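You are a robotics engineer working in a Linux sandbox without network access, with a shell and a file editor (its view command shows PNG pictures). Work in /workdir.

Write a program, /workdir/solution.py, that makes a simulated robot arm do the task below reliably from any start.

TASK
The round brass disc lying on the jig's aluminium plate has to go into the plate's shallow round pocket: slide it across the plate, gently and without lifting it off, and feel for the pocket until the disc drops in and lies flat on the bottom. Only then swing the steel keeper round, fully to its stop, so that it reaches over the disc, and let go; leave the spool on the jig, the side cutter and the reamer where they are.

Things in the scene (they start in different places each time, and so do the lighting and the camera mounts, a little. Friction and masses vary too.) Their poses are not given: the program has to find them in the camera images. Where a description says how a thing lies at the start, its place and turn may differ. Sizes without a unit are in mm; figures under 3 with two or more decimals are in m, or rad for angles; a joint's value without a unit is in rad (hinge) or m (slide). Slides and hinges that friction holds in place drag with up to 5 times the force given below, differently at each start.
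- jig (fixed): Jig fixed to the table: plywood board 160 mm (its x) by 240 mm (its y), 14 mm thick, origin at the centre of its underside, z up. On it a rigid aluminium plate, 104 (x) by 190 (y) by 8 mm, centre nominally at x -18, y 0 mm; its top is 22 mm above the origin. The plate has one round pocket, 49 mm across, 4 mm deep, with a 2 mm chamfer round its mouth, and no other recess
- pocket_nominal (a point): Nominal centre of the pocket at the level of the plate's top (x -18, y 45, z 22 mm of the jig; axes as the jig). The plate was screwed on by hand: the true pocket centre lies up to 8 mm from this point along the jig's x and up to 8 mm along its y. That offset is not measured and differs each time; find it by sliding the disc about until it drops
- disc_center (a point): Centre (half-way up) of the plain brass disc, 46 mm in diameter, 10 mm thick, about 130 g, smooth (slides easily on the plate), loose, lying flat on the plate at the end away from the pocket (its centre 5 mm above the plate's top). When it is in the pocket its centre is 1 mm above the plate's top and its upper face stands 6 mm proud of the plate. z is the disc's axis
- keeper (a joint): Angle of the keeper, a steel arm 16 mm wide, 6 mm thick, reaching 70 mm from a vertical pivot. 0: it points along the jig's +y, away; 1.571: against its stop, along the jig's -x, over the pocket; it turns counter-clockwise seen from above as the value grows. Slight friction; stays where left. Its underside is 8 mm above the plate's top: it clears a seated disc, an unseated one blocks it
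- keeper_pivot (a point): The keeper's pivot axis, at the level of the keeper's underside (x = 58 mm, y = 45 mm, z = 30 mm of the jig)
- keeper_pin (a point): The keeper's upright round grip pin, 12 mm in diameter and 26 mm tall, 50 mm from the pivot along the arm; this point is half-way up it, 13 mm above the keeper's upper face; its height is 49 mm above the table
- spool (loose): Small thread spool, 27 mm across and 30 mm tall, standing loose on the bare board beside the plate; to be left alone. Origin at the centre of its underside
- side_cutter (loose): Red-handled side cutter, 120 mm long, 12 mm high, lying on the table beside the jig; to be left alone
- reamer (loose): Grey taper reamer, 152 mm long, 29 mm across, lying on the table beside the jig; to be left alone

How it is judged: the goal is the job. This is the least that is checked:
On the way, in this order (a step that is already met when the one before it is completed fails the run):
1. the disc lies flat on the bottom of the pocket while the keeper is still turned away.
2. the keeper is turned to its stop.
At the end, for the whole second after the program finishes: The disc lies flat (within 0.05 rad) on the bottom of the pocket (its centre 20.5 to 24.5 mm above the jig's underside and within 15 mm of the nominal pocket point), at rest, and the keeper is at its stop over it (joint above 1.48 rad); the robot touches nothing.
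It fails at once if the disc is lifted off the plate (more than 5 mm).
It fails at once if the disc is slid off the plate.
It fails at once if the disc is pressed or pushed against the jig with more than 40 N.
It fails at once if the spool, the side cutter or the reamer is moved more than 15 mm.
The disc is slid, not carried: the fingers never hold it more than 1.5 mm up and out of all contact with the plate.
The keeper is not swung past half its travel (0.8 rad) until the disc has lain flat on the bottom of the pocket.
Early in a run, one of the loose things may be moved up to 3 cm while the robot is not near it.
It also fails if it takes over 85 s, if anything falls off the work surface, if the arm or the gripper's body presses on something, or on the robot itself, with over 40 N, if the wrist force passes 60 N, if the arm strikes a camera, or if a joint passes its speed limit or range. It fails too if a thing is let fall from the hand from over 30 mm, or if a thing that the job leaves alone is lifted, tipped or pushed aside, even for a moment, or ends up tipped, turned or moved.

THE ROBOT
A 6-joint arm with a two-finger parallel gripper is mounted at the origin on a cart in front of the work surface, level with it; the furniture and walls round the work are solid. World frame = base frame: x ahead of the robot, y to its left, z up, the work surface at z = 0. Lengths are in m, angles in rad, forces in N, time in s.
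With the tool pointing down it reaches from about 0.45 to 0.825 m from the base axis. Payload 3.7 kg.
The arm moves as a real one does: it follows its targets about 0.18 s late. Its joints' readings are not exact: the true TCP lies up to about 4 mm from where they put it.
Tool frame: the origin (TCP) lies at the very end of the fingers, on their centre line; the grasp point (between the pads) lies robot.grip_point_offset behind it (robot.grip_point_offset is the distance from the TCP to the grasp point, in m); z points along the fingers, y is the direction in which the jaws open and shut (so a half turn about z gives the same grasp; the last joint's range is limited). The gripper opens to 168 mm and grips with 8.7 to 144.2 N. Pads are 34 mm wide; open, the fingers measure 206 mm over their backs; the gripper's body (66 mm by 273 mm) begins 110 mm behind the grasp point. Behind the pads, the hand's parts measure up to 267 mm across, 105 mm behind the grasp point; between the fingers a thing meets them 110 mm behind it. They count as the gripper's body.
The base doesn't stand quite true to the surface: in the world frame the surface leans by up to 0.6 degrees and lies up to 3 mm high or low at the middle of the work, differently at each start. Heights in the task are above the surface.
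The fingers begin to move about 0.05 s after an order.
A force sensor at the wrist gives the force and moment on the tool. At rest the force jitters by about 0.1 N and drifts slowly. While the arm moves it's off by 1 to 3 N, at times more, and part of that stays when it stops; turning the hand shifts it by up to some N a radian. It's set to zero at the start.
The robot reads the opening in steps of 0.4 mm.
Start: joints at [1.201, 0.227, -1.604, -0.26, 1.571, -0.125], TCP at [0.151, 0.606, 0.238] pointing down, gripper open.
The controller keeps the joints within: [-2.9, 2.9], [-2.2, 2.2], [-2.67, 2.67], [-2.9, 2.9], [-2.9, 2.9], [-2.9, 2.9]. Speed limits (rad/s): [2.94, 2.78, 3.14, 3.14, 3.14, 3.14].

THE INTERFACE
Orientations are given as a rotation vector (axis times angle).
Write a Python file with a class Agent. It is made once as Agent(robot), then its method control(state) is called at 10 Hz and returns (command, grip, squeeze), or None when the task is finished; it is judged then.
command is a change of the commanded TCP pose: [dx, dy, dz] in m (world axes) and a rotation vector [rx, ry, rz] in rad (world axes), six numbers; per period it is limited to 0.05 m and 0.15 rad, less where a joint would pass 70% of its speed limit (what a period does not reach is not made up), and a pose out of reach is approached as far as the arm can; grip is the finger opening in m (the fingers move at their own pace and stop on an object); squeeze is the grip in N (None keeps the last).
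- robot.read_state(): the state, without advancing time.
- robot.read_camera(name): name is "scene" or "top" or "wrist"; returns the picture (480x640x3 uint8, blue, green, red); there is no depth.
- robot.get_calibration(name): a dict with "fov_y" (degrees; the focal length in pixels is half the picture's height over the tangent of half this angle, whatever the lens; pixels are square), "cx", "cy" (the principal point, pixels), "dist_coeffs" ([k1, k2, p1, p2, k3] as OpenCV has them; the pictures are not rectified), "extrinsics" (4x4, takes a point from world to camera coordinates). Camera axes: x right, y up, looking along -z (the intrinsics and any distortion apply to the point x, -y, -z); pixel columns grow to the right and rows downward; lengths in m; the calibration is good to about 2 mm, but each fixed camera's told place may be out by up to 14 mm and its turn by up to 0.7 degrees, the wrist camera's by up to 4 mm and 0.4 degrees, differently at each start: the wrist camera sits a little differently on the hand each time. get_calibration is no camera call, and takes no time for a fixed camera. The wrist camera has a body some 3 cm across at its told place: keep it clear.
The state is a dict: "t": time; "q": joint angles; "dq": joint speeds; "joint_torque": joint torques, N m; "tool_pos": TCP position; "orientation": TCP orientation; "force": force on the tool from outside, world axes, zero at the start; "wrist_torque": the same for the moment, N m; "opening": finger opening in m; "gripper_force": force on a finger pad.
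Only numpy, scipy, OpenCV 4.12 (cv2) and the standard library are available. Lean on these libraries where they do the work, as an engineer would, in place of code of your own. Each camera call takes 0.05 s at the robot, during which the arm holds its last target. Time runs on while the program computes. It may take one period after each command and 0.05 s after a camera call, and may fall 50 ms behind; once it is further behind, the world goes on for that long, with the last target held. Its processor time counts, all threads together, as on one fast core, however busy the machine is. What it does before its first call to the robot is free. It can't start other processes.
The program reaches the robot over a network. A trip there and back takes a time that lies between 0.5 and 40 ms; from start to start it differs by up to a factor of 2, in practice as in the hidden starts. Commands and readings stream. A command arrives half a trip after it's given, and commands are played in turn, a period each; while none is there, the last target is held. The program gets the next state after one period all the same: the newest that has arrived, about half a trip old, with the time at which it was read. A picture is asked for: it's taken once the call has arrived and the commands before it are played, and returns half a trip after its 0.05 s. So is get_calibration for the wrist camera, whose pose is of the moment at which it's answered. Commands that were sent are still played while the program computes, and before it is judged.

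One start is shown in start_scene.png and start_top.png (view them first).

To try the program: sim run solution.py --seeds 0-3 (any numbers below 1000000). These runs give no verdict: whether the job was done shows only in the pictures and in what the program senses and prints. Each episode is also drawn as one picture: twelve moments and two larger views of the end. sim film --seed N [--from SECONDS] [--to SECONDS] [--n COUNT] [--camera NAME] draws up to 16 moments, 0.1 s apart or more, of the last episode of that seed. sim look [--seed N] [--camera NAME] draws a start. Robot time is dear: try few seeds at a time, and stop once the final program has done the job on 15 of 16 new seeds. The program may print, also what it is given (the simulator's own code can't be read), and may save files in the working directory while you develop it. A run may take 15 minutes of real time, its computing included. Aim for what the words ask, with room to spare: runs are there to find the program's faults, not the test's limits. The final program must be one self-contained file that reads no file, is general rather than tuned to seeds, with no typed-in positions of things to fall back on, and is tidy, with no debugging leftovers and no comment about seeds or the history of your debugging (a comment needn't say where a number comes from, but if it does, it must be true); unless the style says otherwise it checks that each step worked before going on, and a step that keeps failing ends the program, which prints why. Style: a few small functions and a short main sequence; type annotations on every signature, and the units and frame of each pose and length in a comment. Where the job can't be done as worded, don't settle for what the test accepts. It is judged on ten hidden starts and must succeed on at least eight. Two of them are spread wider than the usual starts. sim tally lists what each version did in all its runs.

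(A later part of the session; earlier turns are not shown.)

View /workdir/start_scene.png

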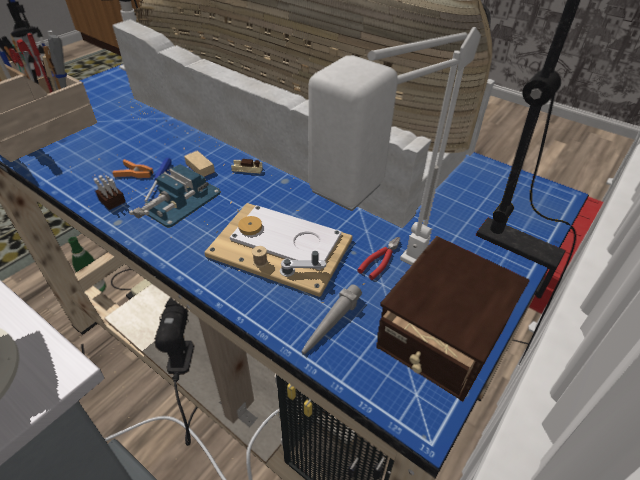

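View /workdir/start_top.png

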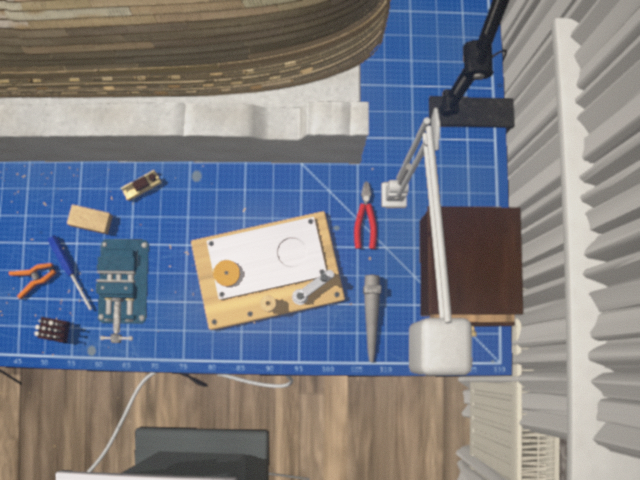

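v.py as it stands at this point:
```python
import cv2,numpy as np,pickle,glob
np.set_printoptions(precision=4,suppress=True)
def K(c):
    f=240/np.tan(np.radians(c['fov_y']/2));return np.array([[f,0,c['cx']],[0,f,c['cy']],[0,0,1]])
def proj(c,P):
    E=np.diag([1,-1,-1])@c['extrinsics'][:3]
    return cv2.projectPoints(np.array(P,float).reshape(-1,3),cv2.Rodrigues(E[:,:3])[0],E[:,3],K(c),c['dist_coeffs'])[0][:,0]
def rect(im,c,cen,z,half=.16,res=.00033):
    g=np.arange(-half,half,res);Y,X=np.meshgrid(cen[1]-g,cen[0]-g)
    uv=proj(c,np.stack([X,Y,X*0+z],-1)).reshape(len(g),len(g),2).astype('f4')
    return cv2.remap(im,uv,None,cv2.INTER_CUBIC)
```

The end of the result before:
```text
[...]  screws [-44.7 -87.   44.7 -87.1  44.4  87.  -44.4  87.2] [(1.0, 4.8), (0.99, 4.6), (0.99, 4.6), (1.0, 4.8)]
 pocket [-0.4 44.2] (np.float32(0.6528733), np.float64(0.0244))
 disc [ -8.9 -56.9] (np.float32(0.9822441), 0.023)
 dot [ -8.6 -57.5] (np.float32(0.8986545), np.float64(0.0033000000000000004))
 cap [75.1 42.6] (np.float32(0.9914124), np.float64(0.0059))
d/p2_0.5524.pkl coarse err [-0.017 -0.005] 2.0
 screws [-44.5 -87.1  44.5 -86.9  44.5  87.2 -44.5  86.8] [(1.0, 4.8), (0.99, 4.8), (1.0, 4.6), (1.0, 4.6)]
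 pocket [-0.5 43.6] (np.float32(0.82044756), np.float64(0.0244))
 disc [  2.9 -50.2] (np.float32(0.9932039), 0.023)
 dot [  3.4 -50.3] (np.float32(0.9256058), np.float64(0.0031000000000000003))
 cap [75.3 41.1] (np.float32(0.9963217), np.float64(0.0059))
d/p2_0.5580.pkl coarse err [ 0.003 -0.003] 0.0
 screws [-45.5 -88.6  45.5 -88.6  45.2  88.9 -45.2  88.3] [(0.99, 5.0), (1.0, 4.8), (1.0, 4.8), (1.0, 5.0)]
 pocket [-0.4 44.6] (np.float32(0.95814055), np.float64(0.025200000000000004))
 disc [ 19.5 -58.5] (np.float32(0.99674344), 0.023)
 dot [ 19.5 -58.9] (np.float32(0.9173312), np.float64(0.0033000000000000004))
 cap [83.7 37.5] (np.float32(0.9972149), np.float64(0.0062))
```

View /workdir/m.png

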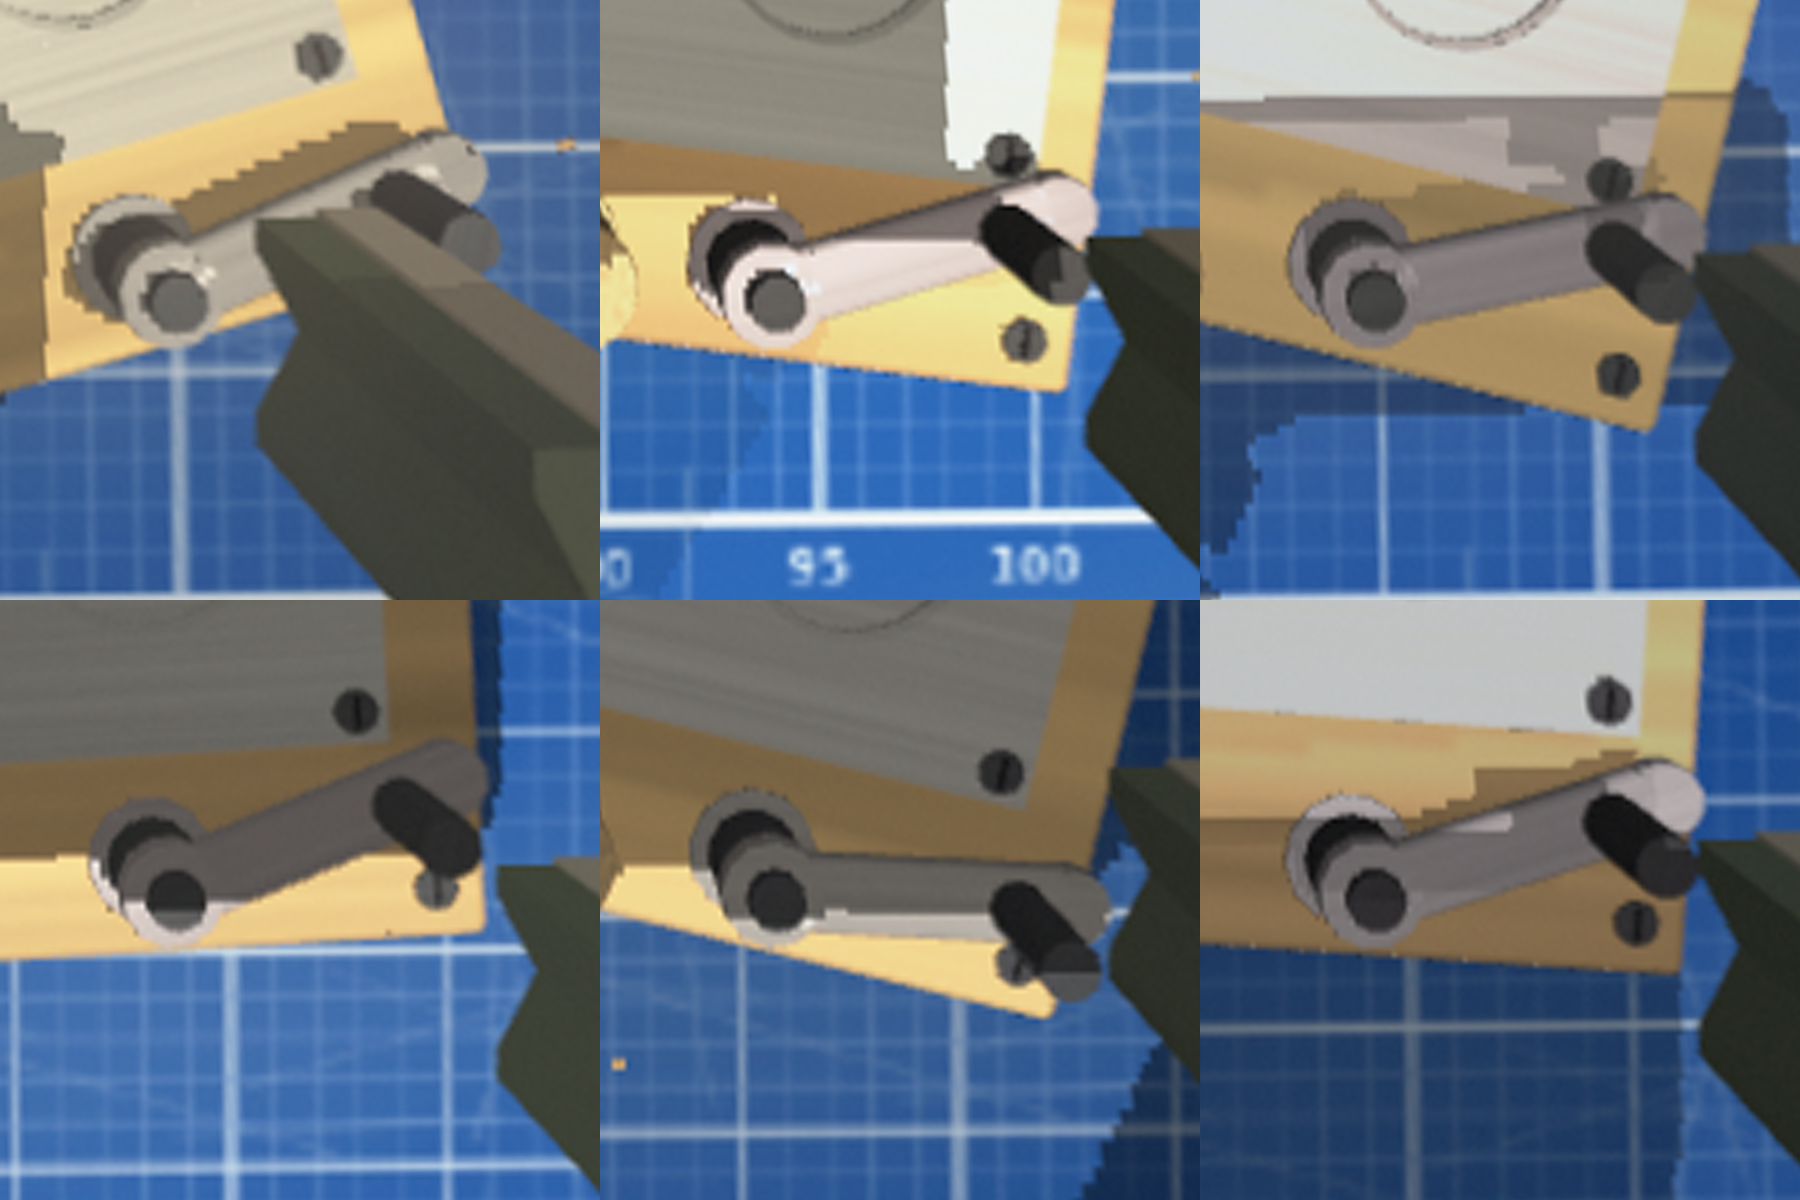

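```bash
cd /workdir; python3 -c "
from v import *
D=pickle.load(open('d/p2_0.5580.pkl','rb'))
z=lambda a,k:cv2.resize(a,None,fx=k,fy=k,interpolation=cv2.INTER_CUBIC)
out=[]
for n in ('scene','top'):
  im,c=D[0][n];im=z(im,2.5)
  for x,col in ((.70,(0,0,255)),(.76,(0,255,0))):
   for h in (0,.1,.2,.3):
    p=(proj(c,[[x,y,h] for y in np.arange(-.4,.11,.1)])*2.5).astype(int)
    cv2.polylines(im,[p],False,col,1);cv2.putText(im,str(h),tuple(p[0].tolist()),0,.6,col,2)
  out.append(im[:750])
cv2.imwrite('m.png',np.vstack(out))"
```

View /workdir/m.png

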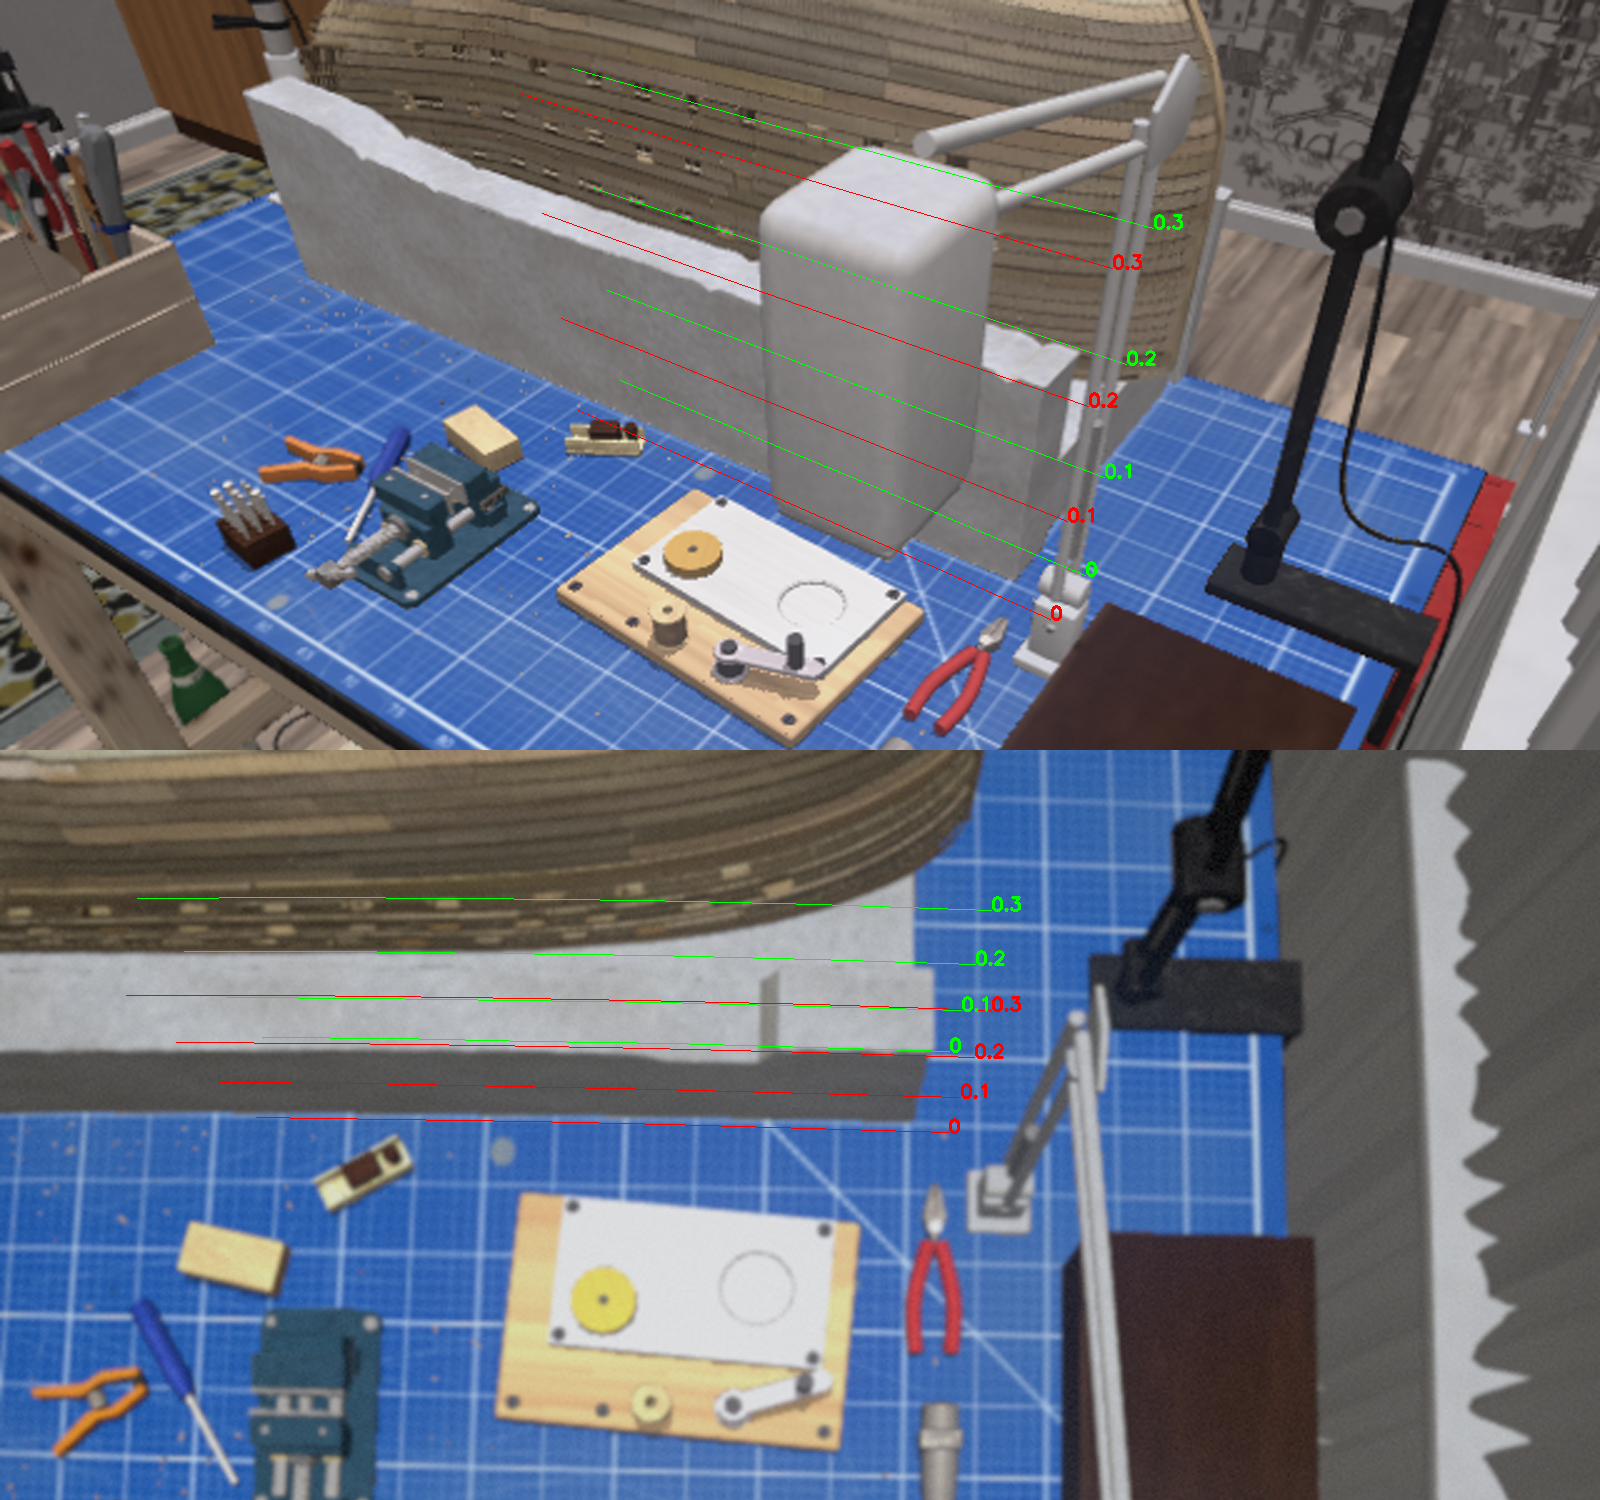

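```bash
cd /workdir; cat > solution.py <<'E'
"""Slide the brass disc into the jig's pocket, then swing the keeper over it.

The disc and the keeper's pin are led loosely between the V-grooves of the two
pads, so the disc always rests on the plate under its own weight and is free to
drop. Cameras give the first guess; touch finds the pocket and the stop.

Units: m, rad, N, s. Frames: "world" is the robot's base; "plate" has its origin
at the centre of the plate's top and the jig's axes. A yaw is the angle of the
tool's x axis about world z, with the tool pointing down.
"""
from collections.abc import Generator, Iterable
from dataclasses import dataclass
from typing import Any

import cv2
import numpy as np
from scipy.spatial.transform import Rotation

Array = np.ndarray
Command = tuple[Array, float, float]
Steps = Generator[Command, None, Any]

PERIOD = 0.1  # s
UP = np.array([0.0, 0.0, 1.0])  # world and plate frames

# The jig's own dimensions (m; plate frame unless said otherwise).
BOARD_HALF = (0.080, 0.120)  # half sizes along x and y
PLATE_HALF = (0.052, 0.095)
PLATE_IN_JIG = np.array([-0.018, 0.0, 0.022])  # nominal plate origin, jig frame
SCREWS = np.array([[x, y, 0.0] for x in (-0.045, 0.045) for y in (-0.088, 0.088)])
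POCKET = np.array([0.0, 0.045, 0.0])
PIVOT_CAP = np.array([0.076, 0.045, 0.018])  # nominal centre of the cap's top
SCREW_RADIUS, CAP_RADIUS, PIN_RADIUS = 0.0048, 0.006, 0.006
DISC_RADIUS, MARK_RADIUS = 0.023, 0.0033  # the disc and the grey mark at its centre
DISC_THICKNESS, SEATED_HEIGHT = 0.010, 0.006
PIN_ORBIT, PIN_FOOT, PIN_TOP = 0.050, 0.014, 0.040  # radius about the pivot; heights
KEEPER_STOP = np.pi / 2  # rad

# How the hand works.
SQUEEZE_LIGHT, SQUEEZE_FIRM = 8.7, 30.0  # N
CONTACT_FORCE, JAM_FORCE = 3.5, 20.0  # N
FEEL_SPEED = 0.004  # m/s
SLIDE_HEIGHT = 0.0025  # m, fingertips above the plate while sliding
HOVER_HEIGHT = 0.052  # m, fingertips above the plate, clear of everything on the jig
DISC_PLAY = 0.003  # m, total slack of the disc between the pads
PIN_CAGE = 0.009  # m, opening that holds the pin loosely in the grooves
LANES = (0.0, 0.004, -0.004, 0.008, -0.008)  # m, sideways offsets of the search passes


class StepFailed(Exception):
    """A step's check did not pass; the message says why."""


def turn(angle: float, vector: Iterable[float]) -> Array:
    """The 3-vector(s) turned by angle (rad) about z."""
    return Rotation.from_euler("z", angle).apply(vector)


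def wrap(angle: float) -> float:
    """The same angle (rad) within +-pi."""
    return (angle + np.pi) % (2 * np.pi) - np.pi


# ------------------------------------------------------------------ vision


class View:
    """One picture and its calibration; shift (m, world) corrects the camera's place."""

    def __init__(self, robot: Any, name: str, shift: Array) -> None:
        self.log_bgr = np.log(robot.read_camera(name).astype(np.float32) + 8)
        calibration = robot.get_calibration(name)
        focal = self.log_bgr.shape[0] / 2 / np.tan(np.radians(calibration["fov_y"]) / 2)
        self.matrix = np.array([[focal, 0, calibration["cx"]], [0, focal, calibration["cy"]], [0, 0, 1]])
        self.distortion = np.asarray(calibration["dist_coeffs"], float)
        pose = np.linalg.inv(calibration["extrinsics"])
        self.axes = pose[:3, :3] * [1, -1, -1]  # OpenCV's camera axes in the world
        self.position = pose[:3, 3] + shift  # m, world
        # Differences of log intensity are alike in light and in shadow.
        self.red = self.log_bgr[..., 2]
        self.warmth = self.log_bgr[..., 2] - self.log_bgr[..., 0]

    def rectify(self, channel: Array, centre: Array, cells: int, cell: float) -> Array:
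        """The level plane through centre (m, world), +-cells of size cell (m); columns are world x."""
        corner = centre - [cells * cell, cells * cell, 0] - self.position
        grid_to_ray = self.axes.T @ np.column_stack([[cell, 0, 0], [0, cell, 0], corner])
        maps = cv2.initUndistortRectifyMap(self.matrix, self.distortion, np.linalg.inv(grid_to_ray),
                                           np.eye(3), (2 * cells + 1,) * 2, cv2.CV_32FC1)
        return cv2.remap(channel, *maps, cv2.INTER_LINEAR)

    def circle_scores(self, channel: Array, centre: Array, radius: float, reach: float,
                      cell: float) -> tuple[Array, Array]:
        """Places (m, world) within +-reach of centre, and how well (-1..1) a dark level circle fits each."""
        cells, gap = int(reach / cell), 0.001
        middle = cells + int((radius + gap) / cell) + 2
        patch = self.rectify(channel, centre, middle, cell)
        scores = np.zeros((2 * cells + 1,) * 2, np.float32)
        angles = np.linspace(0, 2 * np.pi, 24, endpoint=False)
        for ray in np.column_stack([np.cos(angles), np.sin(angles)]) / cell:
            outer, inner = (cv2.getRectSubPix(patch, scores.shape, tuple(middle + r * ray))
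                            for r in (radius + gap, radius - gap))
            scores += np.tanh((outer - inner) / 0.25) / len(angles)
        rows, columns = np.indices(scores.shape) - cells
        places = centre + cell * np.stack([columns, rows, 0 * rows], axis=-1)
        return places, cv2.GaussianBlur(scores, (0, 0), 0.0004 / cell)

    def find_circle(self, what: str, channel: Array, centre: Array, radius: float, reach: float) -> Array:
        """Centre (m, world) of the best dark circle within +-reach (m) of centre."""
        places, scores = self.circle_scores(channel, centre, radius, reach, max(0.0002, reach / 100))
        if scores.max() < 0.45:
            raise StepFailed(f"cannot see {what}")
        return places.reshape(-1, 3)[scores.argmax()]


@dataclass
class Plate:
    """The plate frame: origin (m) and angle about z (rad) in the world."""

    origin: Array
    angle: float

    def world(self, point: Array) -> Array:
        """Plate frame to world (m)."""
        return self.origin + turn(self.angle, point)

    def local(self, point: Array) -> Array:
        """World to plate frame (m)."""
        return turn(-self.angle, point - self.origin)

    @property
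    def yaw(self) -> float:
        """The tool's yaw (rad) whose jaws open along the plate, the camera on the side away from the keeper."""
        return wrap(self.angle - np.pi)


def find_jig(view: View) -> Plate:
    """Rough plate frame from the top camera: a grey plate on warm wood on the blue mat."""
    cell, cells = 0.004, 110  # m per cell; half size of the searched area
    centre = view.position + view.axes[:, 2] * (PLATE_IN_JIG[2] - view.position[2]) / view.axes[2, 2]
    warmth = view.rectify(cv2.blur(view.warmth, (3, 3)), centre, cells, cell).clip(-0.4, 0.4) / 0.4
    rows, columns = (np.indices((81, 81)) - 40) * cell
    fits = []
    for angle in np.radians(np.arange(0, 360, 4)):
        x = columns * np.cos(angle) + rows * np.sin(angle)
        y = rows * np.cos(angle) - columns * np.sin(angle)
        model = np.where((abs(x) < BOARD_HALF[0]) & (abs(y) < BOARD_HALF[1]), 1.0, -1.0)
        model[(abs(x - PLATE_IN_JIG[0]) < PLATE_HALF[0]) & (abs(y) < PLATE_HALF[1])] = 0
        used = (abs(x) < BOARD_HALF[0] + 0.02) & (abs(y) < BOARD_HALF[1] + 0.02)
        model = (model - model[used].mean()) * used
        scores = cv2.filter2D(warmth, -1, model / abs(model).sum(), borderType=cv2.BORDER_CONSTANT)
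        _, score, _, place = cv2.minMaxLoc(scores)
        fits.append((score, angle, place))
    score, angle, (column, row) = max(fits)
    if score < 0.5:
        raise StepFailed("cannot see the jig")
    offset = [(column - cells) * cell, (row - cells) * cell, 0]
    return Plate(centre + offset + turn(angle, PLATE_IN_JIG * [1, 1, 0]), angle)


def find_plate(view: View, guess: Plate) -> Plate:
    """Plate frame from its corner screws (three will do); their spacing gives its height."""
    model, seen = [], []
    for screw in SCREWS:
        places, scores = view.circle_scores(view.red, guess.world(screw), SCREW_RADIUS, 0.045, 0.0005)
        for place in places[(scores > 0.6) & (scores == cv2.dilate(scores, np.ones((15, 15))))]:
            model.append(screw[:2])
            seen.append(place[:2])
    if len(seen) < 3:
        raise StepFailed("cannot see the plate's screws")
    fit, inliers = cv2.estimateAffinePartial2D(np.array(model), np.array(seen), ransacReprojThreshold=0.0015,
                                               confidence=0.999999)
    if fit is None or inliers.sum() < 3:
        raise StepFailed("the screws seen do not fit the plate")
    scale, angle = np.hypot(fit[0, 0], fit[1, 0]), np.arctan2(fit[1, 0], fit[0, 0])
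    if abs(scale - 1) > 0.05 or abs(wrap(angle - guess.angle)) > 0.15:
        raise StepFailed("the two cameras disagree about the plate")
    return Plate(view.position + (np.append(fit[:, 2], guess.origin[2]) - view.position) / scale, angle)


def find_disc(view: View, plate: Plate) -> Array:
    """The disc's centre (m, plate frame, at the level of the plate's top)."""
    top = view.find_circle("the disc", -view.warmth, plate.world(DISC_THICKNESS * UP), DISC_RADIUS, 0.085)
    return plate.local(top) * [1, 1, 0]


def pin_at(pivot: Array, angle: float) -> Array:
    """The pin's axis (m, plate frame, at the level of pivot) for a keeper angle (rad)."""
    return pivot + turn(angle, [0, PIN_ORBIT, 0])


def find_keeper(view: View, plate: Plate) -> tuple[Array, float]:
    """The keeper's pivot (m, plate frame, at the level of the plate's top) and its angle (rad)."""
    cap = view.find_circle("the keeper's pivot", view.red, plate.world(PIVOT_CAP), CAP_RADIUS, 0.014)
    pivot = plate.local(cap) * [1, 1, 0]
    scores = []
    for height in np.linspace(PIN_FOOT, PIN_TOP, 3):
        places, score = view.circle_scores(view.red, plate.world(pivot + height * UP), PIN_RADIUS, 0.054, 0.0005)
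        scores.append(score.ravel())
    x, y, _ = (plate.local(places.reshape(-1, 3)) - pivot).T
    angles = np.arctan2(-x, y)
    possible = (abs(np.hypot(x, y) - PIN_ORBIT) < 0.002) & (angles > -0.2) & (angles < KEEPER_STOP + 0.2)
    fit = np.mean(scores, axis=0) * possible
    if fit.max() < 0.3:
        raise StepFailed("cannot see the keeper's pin")
    return pivot, float(angles[fit.argmax()])


# ------------------------------------------------------------------ motion


class Arm:
    """The commanded pose and the moves on it; each move yields one command per period."""

    def __init__(self, robot: Any) -> None:
        self.robot = robot
        self.state = robot.read_state()
        self.target = np.array(self.state["tool_pos"])  # m, world
        self.attitude = Rotation.from_rotvec(self.state["orientation"])  # tool to world
        self.grip, self.squeeze = self.state["opening"], SQUEEZE_FIRM  # m, N
        self.camera_shift = np.zeros(3)  # m, tool frame: the wrist camera's true place less its told place

    @property
    def yaw(self) -> float:
        """The commanded yaw (rad)."""
        x_axis = self.attitude.apply([1, 0, 0])
        return np.arctan2(x_axis[1], x_axis[0])

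    def look(self) -> View:
        """A picture from the wrist camera."""
        return View(self.robot, "wrist", self.attitude.apply(self.camera_shift))

    def step(self, target: Array, yaw: float) -> Steps:
        """Command the TCP to target (m, world) and yaw (rad) for one period."""
        attitude = Rotation.from_euler("xz", [np.pi, yaw])
        change = np.append(target - self.target, (attitude * self.attitude.inv()).as_rotvec())
        self.target, self.attitude = np.array(target), attitude
        yield change, self.grip, self.squeeze

    def hold(self, seconds: float) -> Steps:
        """Stay put; returns the mean of the last force readings (N, world)."""
        forces = []
        for _ in range(round(seconds / PERIOD)):
            yield from self.step(self.target, self.yaw)
            forces.append(self.state["force"])
        return np.mean(forces[-2:], axis=0)

    def follow(self, corners: Iterable[Array], speed: float, yaw: float | None = None) -> Steps:
        """Run through corners (m, world) at a mean speed (m/s), easing in and out; gives up if it jams."""
        path = np.array([self.target, *corners])
        lengths = np.append(0, np.linalg.norm(np.diff(path, axis=0), axis=1).cumsum())
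        first_yaw, first_force = self.yaw, self.state["force"]
        swing = 0.0 if yaw is None else wrap(yaw - first_yaw)
        count = int(np.ceil(max(lengths[-1] / speed, abs(swing) / 0.7, 0.3) / PERIOD))
        for share in (1 - np.cos(np.pi * np.arange(1, count + 1) / count)) / 2:
            point = np.array([np.interp(share * lengths[-1], lengths, axis) for axis in path.T])
            yield from self.step(point, first_yaw + share * swing)
            if np.linalg.norm(self.state["force"] - first_force) > JAM_FORCE:
                yield from self.step(self.state["tool_pos"], self.yaw)
                raise StepFailed("the hand met something unexpected")

    def feel(self, direction: Array, distance: float) -> Steps:
        """Creep up to distance (m) along direction (unit, world); returns the TCP (m, world) at contact, or None."""
        resting = yield from self.hold(0.4)
        for _ in range(round(distance / FEEL_SPEED / PERIOD)):
            yield from self.step(self.target + direction * FEEL_SPEED * PERIOD, self.yaw)
            if np.linalg.norm(self.state["force"] - resting) > CONTACT_FORCE:
                contact = np.array(self.state["tool_pos"])
                retreat = (self.target - contact) @ direction + 0.0008
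                yield from self.step(self.target - retreat * direction, self.yaw)
                return contact
        return None

    def touch_down(self, what: str, distance: float) -> Steps:
        """Height (m, world) of the surface within distance (m) below the fingertips."""
        contact = yield from self.feel(-UP, distance)
        if contact is None:
            raise StepFailed(f"did not feel {what}")
        return contact[2]

    def go_to_height(self, height: float, speed: float) -> Steps:
        """Move straight up or down to height (m, world) at speed (m/s)."""
        yield from self.follow([np.append(self.target[:2], height)], speed)

    def set_jaws(self, opening: float, speed: float) -> Steps:
        """Bring the jaws to opening (m) at speed (m/s)."""
        count = int(abs(opening - self.grip) / speed / PERIOD) + 1
        for self.grip in np.linspace(self.grip, opening, count + 1)[1:]:
            yield from self.hold(PERIOD)
        yield from self.hold(0.2)


# ------------------------------------------------------------------ the job


def survey(arm: Arm, guess: Plate, via: Iterable[Array] = ()) -> Steps:
    """Go by via (m, world) to where the whole jig shows between the fingers; returns the view and the plate."""
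    yaw = guess.yaw + 0.35
    arm.grip = 0.168
    yield from arm.follow([*via, guess.origin + turn(yaw, [-0.02, 0, 0.088])], 0.25, yaw)
    yield from arm.hold(0.7)
    view = arm.look()
    return view, find_plate(view, guess)


def way_in(arm: Arm, plate: Plate) -> list[Array]:
    """Corners (m, world) of an arc round the base, above the clutter, from the start to near the jig."""
    start, end = arm.target[0] + 1j * arm.target[1], plate.origin[0] + 1j * plate.origin[1]
    shares = np.linspace(0, 0.9, 19)[1:]
    arc = start * (end / start) ** shares
    heights = np.interp(shares, [0, 0.15, 0.7, 1], [arm.target[2], 0.33, 0.33, 0.14])
    return list(np.column_stack([arc.real, arc.imag, heights]))


def cage_disc(arm: Arm, plate: Plate, disc: Array) -> Steps:
    """Put the pads loosely round the disc (m, plate frame); returns the plate frame corrected by touch."""
    survey_attitude = arm.attitude
    ahead = POCKET - disc
    heading = np.arctan2(-ahead[0], max(ahead[1], 0.06))  # rad, from the plate's y
    arm.grip = 2 * DISC_RADIUS + 0.020
    yield from arm.follow([plate.world(disc + HOVER_HEIGHT * UP)], 0.08, plate.yaw + heading)
    yield from arm.go_to_height(plate.origin[2] + 0.016, 0.06)
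    yield from arm.go_to_height(plate.origin[2] + 0.007, 0.012)
    height = yield from arm.touch_down("the plate", 0.016)
    if height - plate.origin[2] > 0.006:
        raise StepFailed("a finger came down on the disc")
    yield from arm.go_to_height(height + SLIDE_HEIGHT, 0.01)

    # A light pinch centres the disc under the TCP, which shows how far the wrist camera is out.
    arm.squeeze = SQUEEZE_LIGHT
    yield from arm.set_jaws(2 * DISC_RADIUS - 0.008, 0.025)
    pinched = arm.state["opening"]
    if abs(pinched - 2 * DISC_RADIUS) > 0.006:
        raise StepFailed("the disc is not between the fingers")
    view, tcp = arm.look(), arm.state["tool_pos"]
    top = np.append(tcp[:2], plate.origin[2] + DISC_THICKNESS)
    mark = view.find_circle("the disc's centre", view.warmth, top, MARK_RADIUS, 0.010)
    error = arm.attitude.inv().apply(np.append(tcp[:2], height + DISC_THICKNESS) - mark)
    arm.camera_shift = arm.camera_shift + error
    arm.grip = pinched + DISC_PLAY
    yield from arm.hold(0.3)
    arm.squeeze = SQUEEZE_FIRM
    return Plate(plate.origin + survey_attitude.apply(error), plate.angle)


def feel_for_pocket(arm: Arm, plate: Plate) -> Steps:
    """Slide the caged disc over the pocket, lane by lane, until it is stopped both ahead and behind."""
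    ahead, aside = turn(arm.yaw, [[0, -1, 0], [1, 0, 0]])  # unit, world
    centre = np.append(plate.world(POCKET)[:2], arm.target[2])  # m, world
    for lane in LANES:
        middle = centre + lane * aside
        yield from arm.follow([middle - 0.020 * ahead, middle - 0.005 * ahead], 0.025)
        front = yield from arm.feel(ahead, 0.016)
        back = None if front is None else (yield from arm.feel(-ahead, 0.011))
        if back is not None:
            yield from arm.follow([(front + back) / 2], 0.01)
            return
    raise StepFailed("the disc did not drop into the pocket")


def check_seated(arm: Arm) -> Steps:
    """Let go of the disc and gauge its top against the plate round it."""
    yield from arm.set_jaws(2 * DISC_RADIUS + 0.009, 0.04)
    plate_height = yield from arm.touch_down("the plate round the pocket", 0.008)
    yield from arm.go_to_height(plate_height + 0.014, 0.03)
    yield from arm.set_jaws(0.004, 0.1)
    yield from arm.go_to_height(plate_height + DISC_THICKNESS + 0.001, 0.02)
    proud = (yield from arm.touch_down("the disc's top", 0.010)) - plate_height
    if abs(proud - SEATED_HEIGHT) > 0.001:
        raise StepFailed(f"the disc stands {proud * 1000:.1f} mm proud of the plate, so it is not seated")
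    print(f"disc seated, {proud * 1000:.1f} mm proud of the plate")


def swing_keeper(arm: Arm, plate: Plate, pivot: Array, angle: float) -> Steps:
    """Lead the keeper's pin from angle (rad) round pivot (m, plate frame) until the stop is felt, and let go."""
    level = pivot + (PIN_FOOT + 0.009) * UP
    arm.grip = 0.030
    yield from arm.go_to_height(plate.origin[2] + HOVER_HEIGHT, 0.08)
    yield from arm.follow([plate.world(pin_at(pivot + HOVER_HEIGHT * UP, angle))], 0.08, plate.yaw)
    yield from arm.follow([plate.world(pin_at(level, angle))], 0.025)
    yield from arm.set_jaws(PIN_CAGE, 0.03)
    yield from arm.follow([plate.world(pin_at(level, a)) for a in np.linspace(angle, KEEPER_STOP - 0.08, 30)], 0.018)
    stop = yield from arm.feel(turn(plate.angle, [0, -1, 0]), 0.014)
    yield from arm.set_jaws(0.030, 0.05)
    yield from arm.go_to_height(plate.origin[2] + HOVER_HEIGHT, 0.05)
    if stop is None:
        raise StepFailed("did not feel the keeper's stop")


def seat_disc(arm: Arm, view: View, plate: Plate) -> Steps:
    """Bring the disc into the pocket; returns the plate frame corrected by touch."""
    plate = yield from cage_disc(arm, plate, find_disc(view, plate))
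    yield from feel_for_pocket(arm, plate)
    yield from check_seated(arm)
    return plate


def back_off(arm: Arm, plate: Plate) -> Steps:
    """Let go of whatever is between the fingers and rise clear of the jig."""
    yield from arm.set_jaws(min(arm.state["opening"] + 0.012, 0.168), 0.05)
    yield from arm.go_to_height(max(arm.target[2], plate.origin[2] + HOVER_HEIGHT), 0.05)


def do_job(arm: Arm) -> Steps:
    """The main sequence."""
    plate = find_jig(View(arm.robot, "top", np.zeros(3)))
    view, plate = yield from survey(arm, plate, way_in(arm, plate))
    pivot, angle = find_keeper(view, plate)
    plate = yield from seat_disc(arm, view, plate)
    yield from swing_keeper(arm, plate, pivot, angle)
    view, plate = yield from survey(arm, plate)
    print(find_keeper(view, plate), find_disc(view, plate))


class Agent:
    """Plays the job's commands, one per period."""

    def __init__(self, robot: Any) -> None:
        self.arm = Arm(robot)
        self.steps = do_job(self.arm)

    def control(self, state: dict[str, Any]) -> Command | None:
        """The next command, or None when the job is done or given up."""
        self.arm.state = state
        try:
            return next(self.steps, None)
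        except StepFailed as failure:
            print(f"giving up: {failure}")
            return None
E
cat > devtail.py <<'E'

# ---- development instrumentation
import pickle as _pk, os as _os, time as _tm
np.set_printoptions(precision=4,suppress=True,linewidth=200)
_LOG={'st':[],'views':[]}
_vi=View.__init__
class _Rec:
    def __init__(s,r): s.r=r
    def read_camera(s,n): s.im=s.r.read_camera(n); return s.im
    def get_calibration(s,n): s.c=s.r.get_calibration(n); return s.c
def _vinit(self,robot,name,shift):
    r=_Rec(robot);_vi(self,r,name,shift);_LOG['views'].append((name,r.im,r.c,shift))
View.__init__=_vinit
_feel=Arm.feel
def _f(self,d,dist):
    p0=self.target.copy(); f0=None
    r=yield from _feel(self,d,dist)
    print(f"  t={self.state['t']:.1f} feel",d.round(2),'after',None if r is None else round(float((r-p0)@d*1e3),2),r,'dF',(self.state['force']-_LOG['st'][-6][0]['force']).round(1),'open',round(self.state['opening']*1e3,1))
    return r
Arm.feel=_f
for _n in ('find_jig','find_plate','find_disc','find_keeper'):
    def _w(*a,_g=globals()[_n],_n=_n):
        r=_g(*a);print('  ',_n,r);return r
    globals()[_n]=_w
_ctl=Agent.control
def _c(self,st):
    _LOG['st'].append((st,self.arm.target.copy(),self.arm.grip))
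    r=_ctl(self,st)
    if r is None:
        fn=f"d/r_{_LOG['views'][0][2]['cx']:.3f}.pkl";print('shift',self.arm.camera_shift,fn);_pk.dump(_LOG,open(fn,'wb'))
    return r
Agent.control=_c
E
cat > off.py <<'E'
import pickle,glob,time,numpy as np
from solution import *
np.set_printoptions(precision=4,suppress=True,linewidth=200)
class Rb:
    def __init__(s,im,c): s.read_camera=lambda n:im; s.get_calibration=lambda n:c
V=lambda im,c,sh=np.zeros(3):View(Rb(im,c),'',sh)
if __name__=='__main__':
  for fn in sorted(glob.glob('d/p[12]*')):
    D=pickle.load(open(fn,'rb'));t=time.time();g=find_jig(V(*D[0]['top']));t1=time.time()
    for d in D[1:4]:
      v=V(*d['wrist'])
      try: p=find_plate(v,g);print(fn,p,find_disc(v,p),find_keeper(v,p),round(t1-t,2),round(time.time()-t1,2))
      except StepFailed as e: print(fn,e)
E
python3 off.py
```

```text
d/p1_1799215243.pkl Plate(origin=array([ 0.4953, -0.1873,  0.0208]), angle=np.float64(-2.865379710672538)) [-0.0023 -0.0612  0.    ] (array([0.0774, 0.0398, 0.    ]), 0.24293317132926834) 0.28 0.05
d/p1_1799215243.pkl cannot see the keeper's pivot
d/p1_1799215243.pkl Plate(origin=array([ 0.4977, -0.1855,  0.0213]), angle=np.float64(-2.8663931823240034)) [-0.002  -0.0604  0.    ] (array([0.0772, 0.0405, 0.    ]), 0.2159641270204713) 0.28 0.12
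d/p2_0.4793.pkl Plate(origin=array([ 0.4975, -0.2195,  0.0166]), angle=np.float64(3.015185508513788)) [-0.0096 -0.0663  0.    ] (array([0.0762, 0.0368, 0.    ]), 0.46454967378065276) 0.25 0.04
d/p2_0.4917.pkl Plate(origin=array([ 0.5164, -0.1851,  0.019 ]), angle=np.float64(2.8985884342807275)) [ 0.0034 -0.0631  0.    ] (array([0.0763, 0.0397, 0.    ]), 0.4955584950871256) 0.25 0.04
d/p2_0.5379.pkl Plate(origin=array([ 0.5513, -0.1956,  0.0191]), angle=np.float64(-3.0871358673546965)) [-0.0091 -0.0574  0.    ] (array([0.0759, 0.0432, 0.    ]), 0.314876871438529) 0.25 0.04
d/p2_0.5524.pkl Plate(origin=array([ 0.5528, -0.1936,  0.019 ]), angle=np.float64(2.898588408938689)) [ 0.003  -0.0509  0.    ] (array([0.0758, 0.0417, 0.    ]), 0.14622019954363025) 0.25 0.04
d/p2_0.5580.pkl Plate(origin=array([ 0.5796, -0.2179,  0.0244]), angle=np.float64(3.0728986324363814)) [ 0.0193 -0.0583  0.    ] (array([0.083 , 0.0371, 0.    ]), 0.4530688509222027) 0.33 0.03
```

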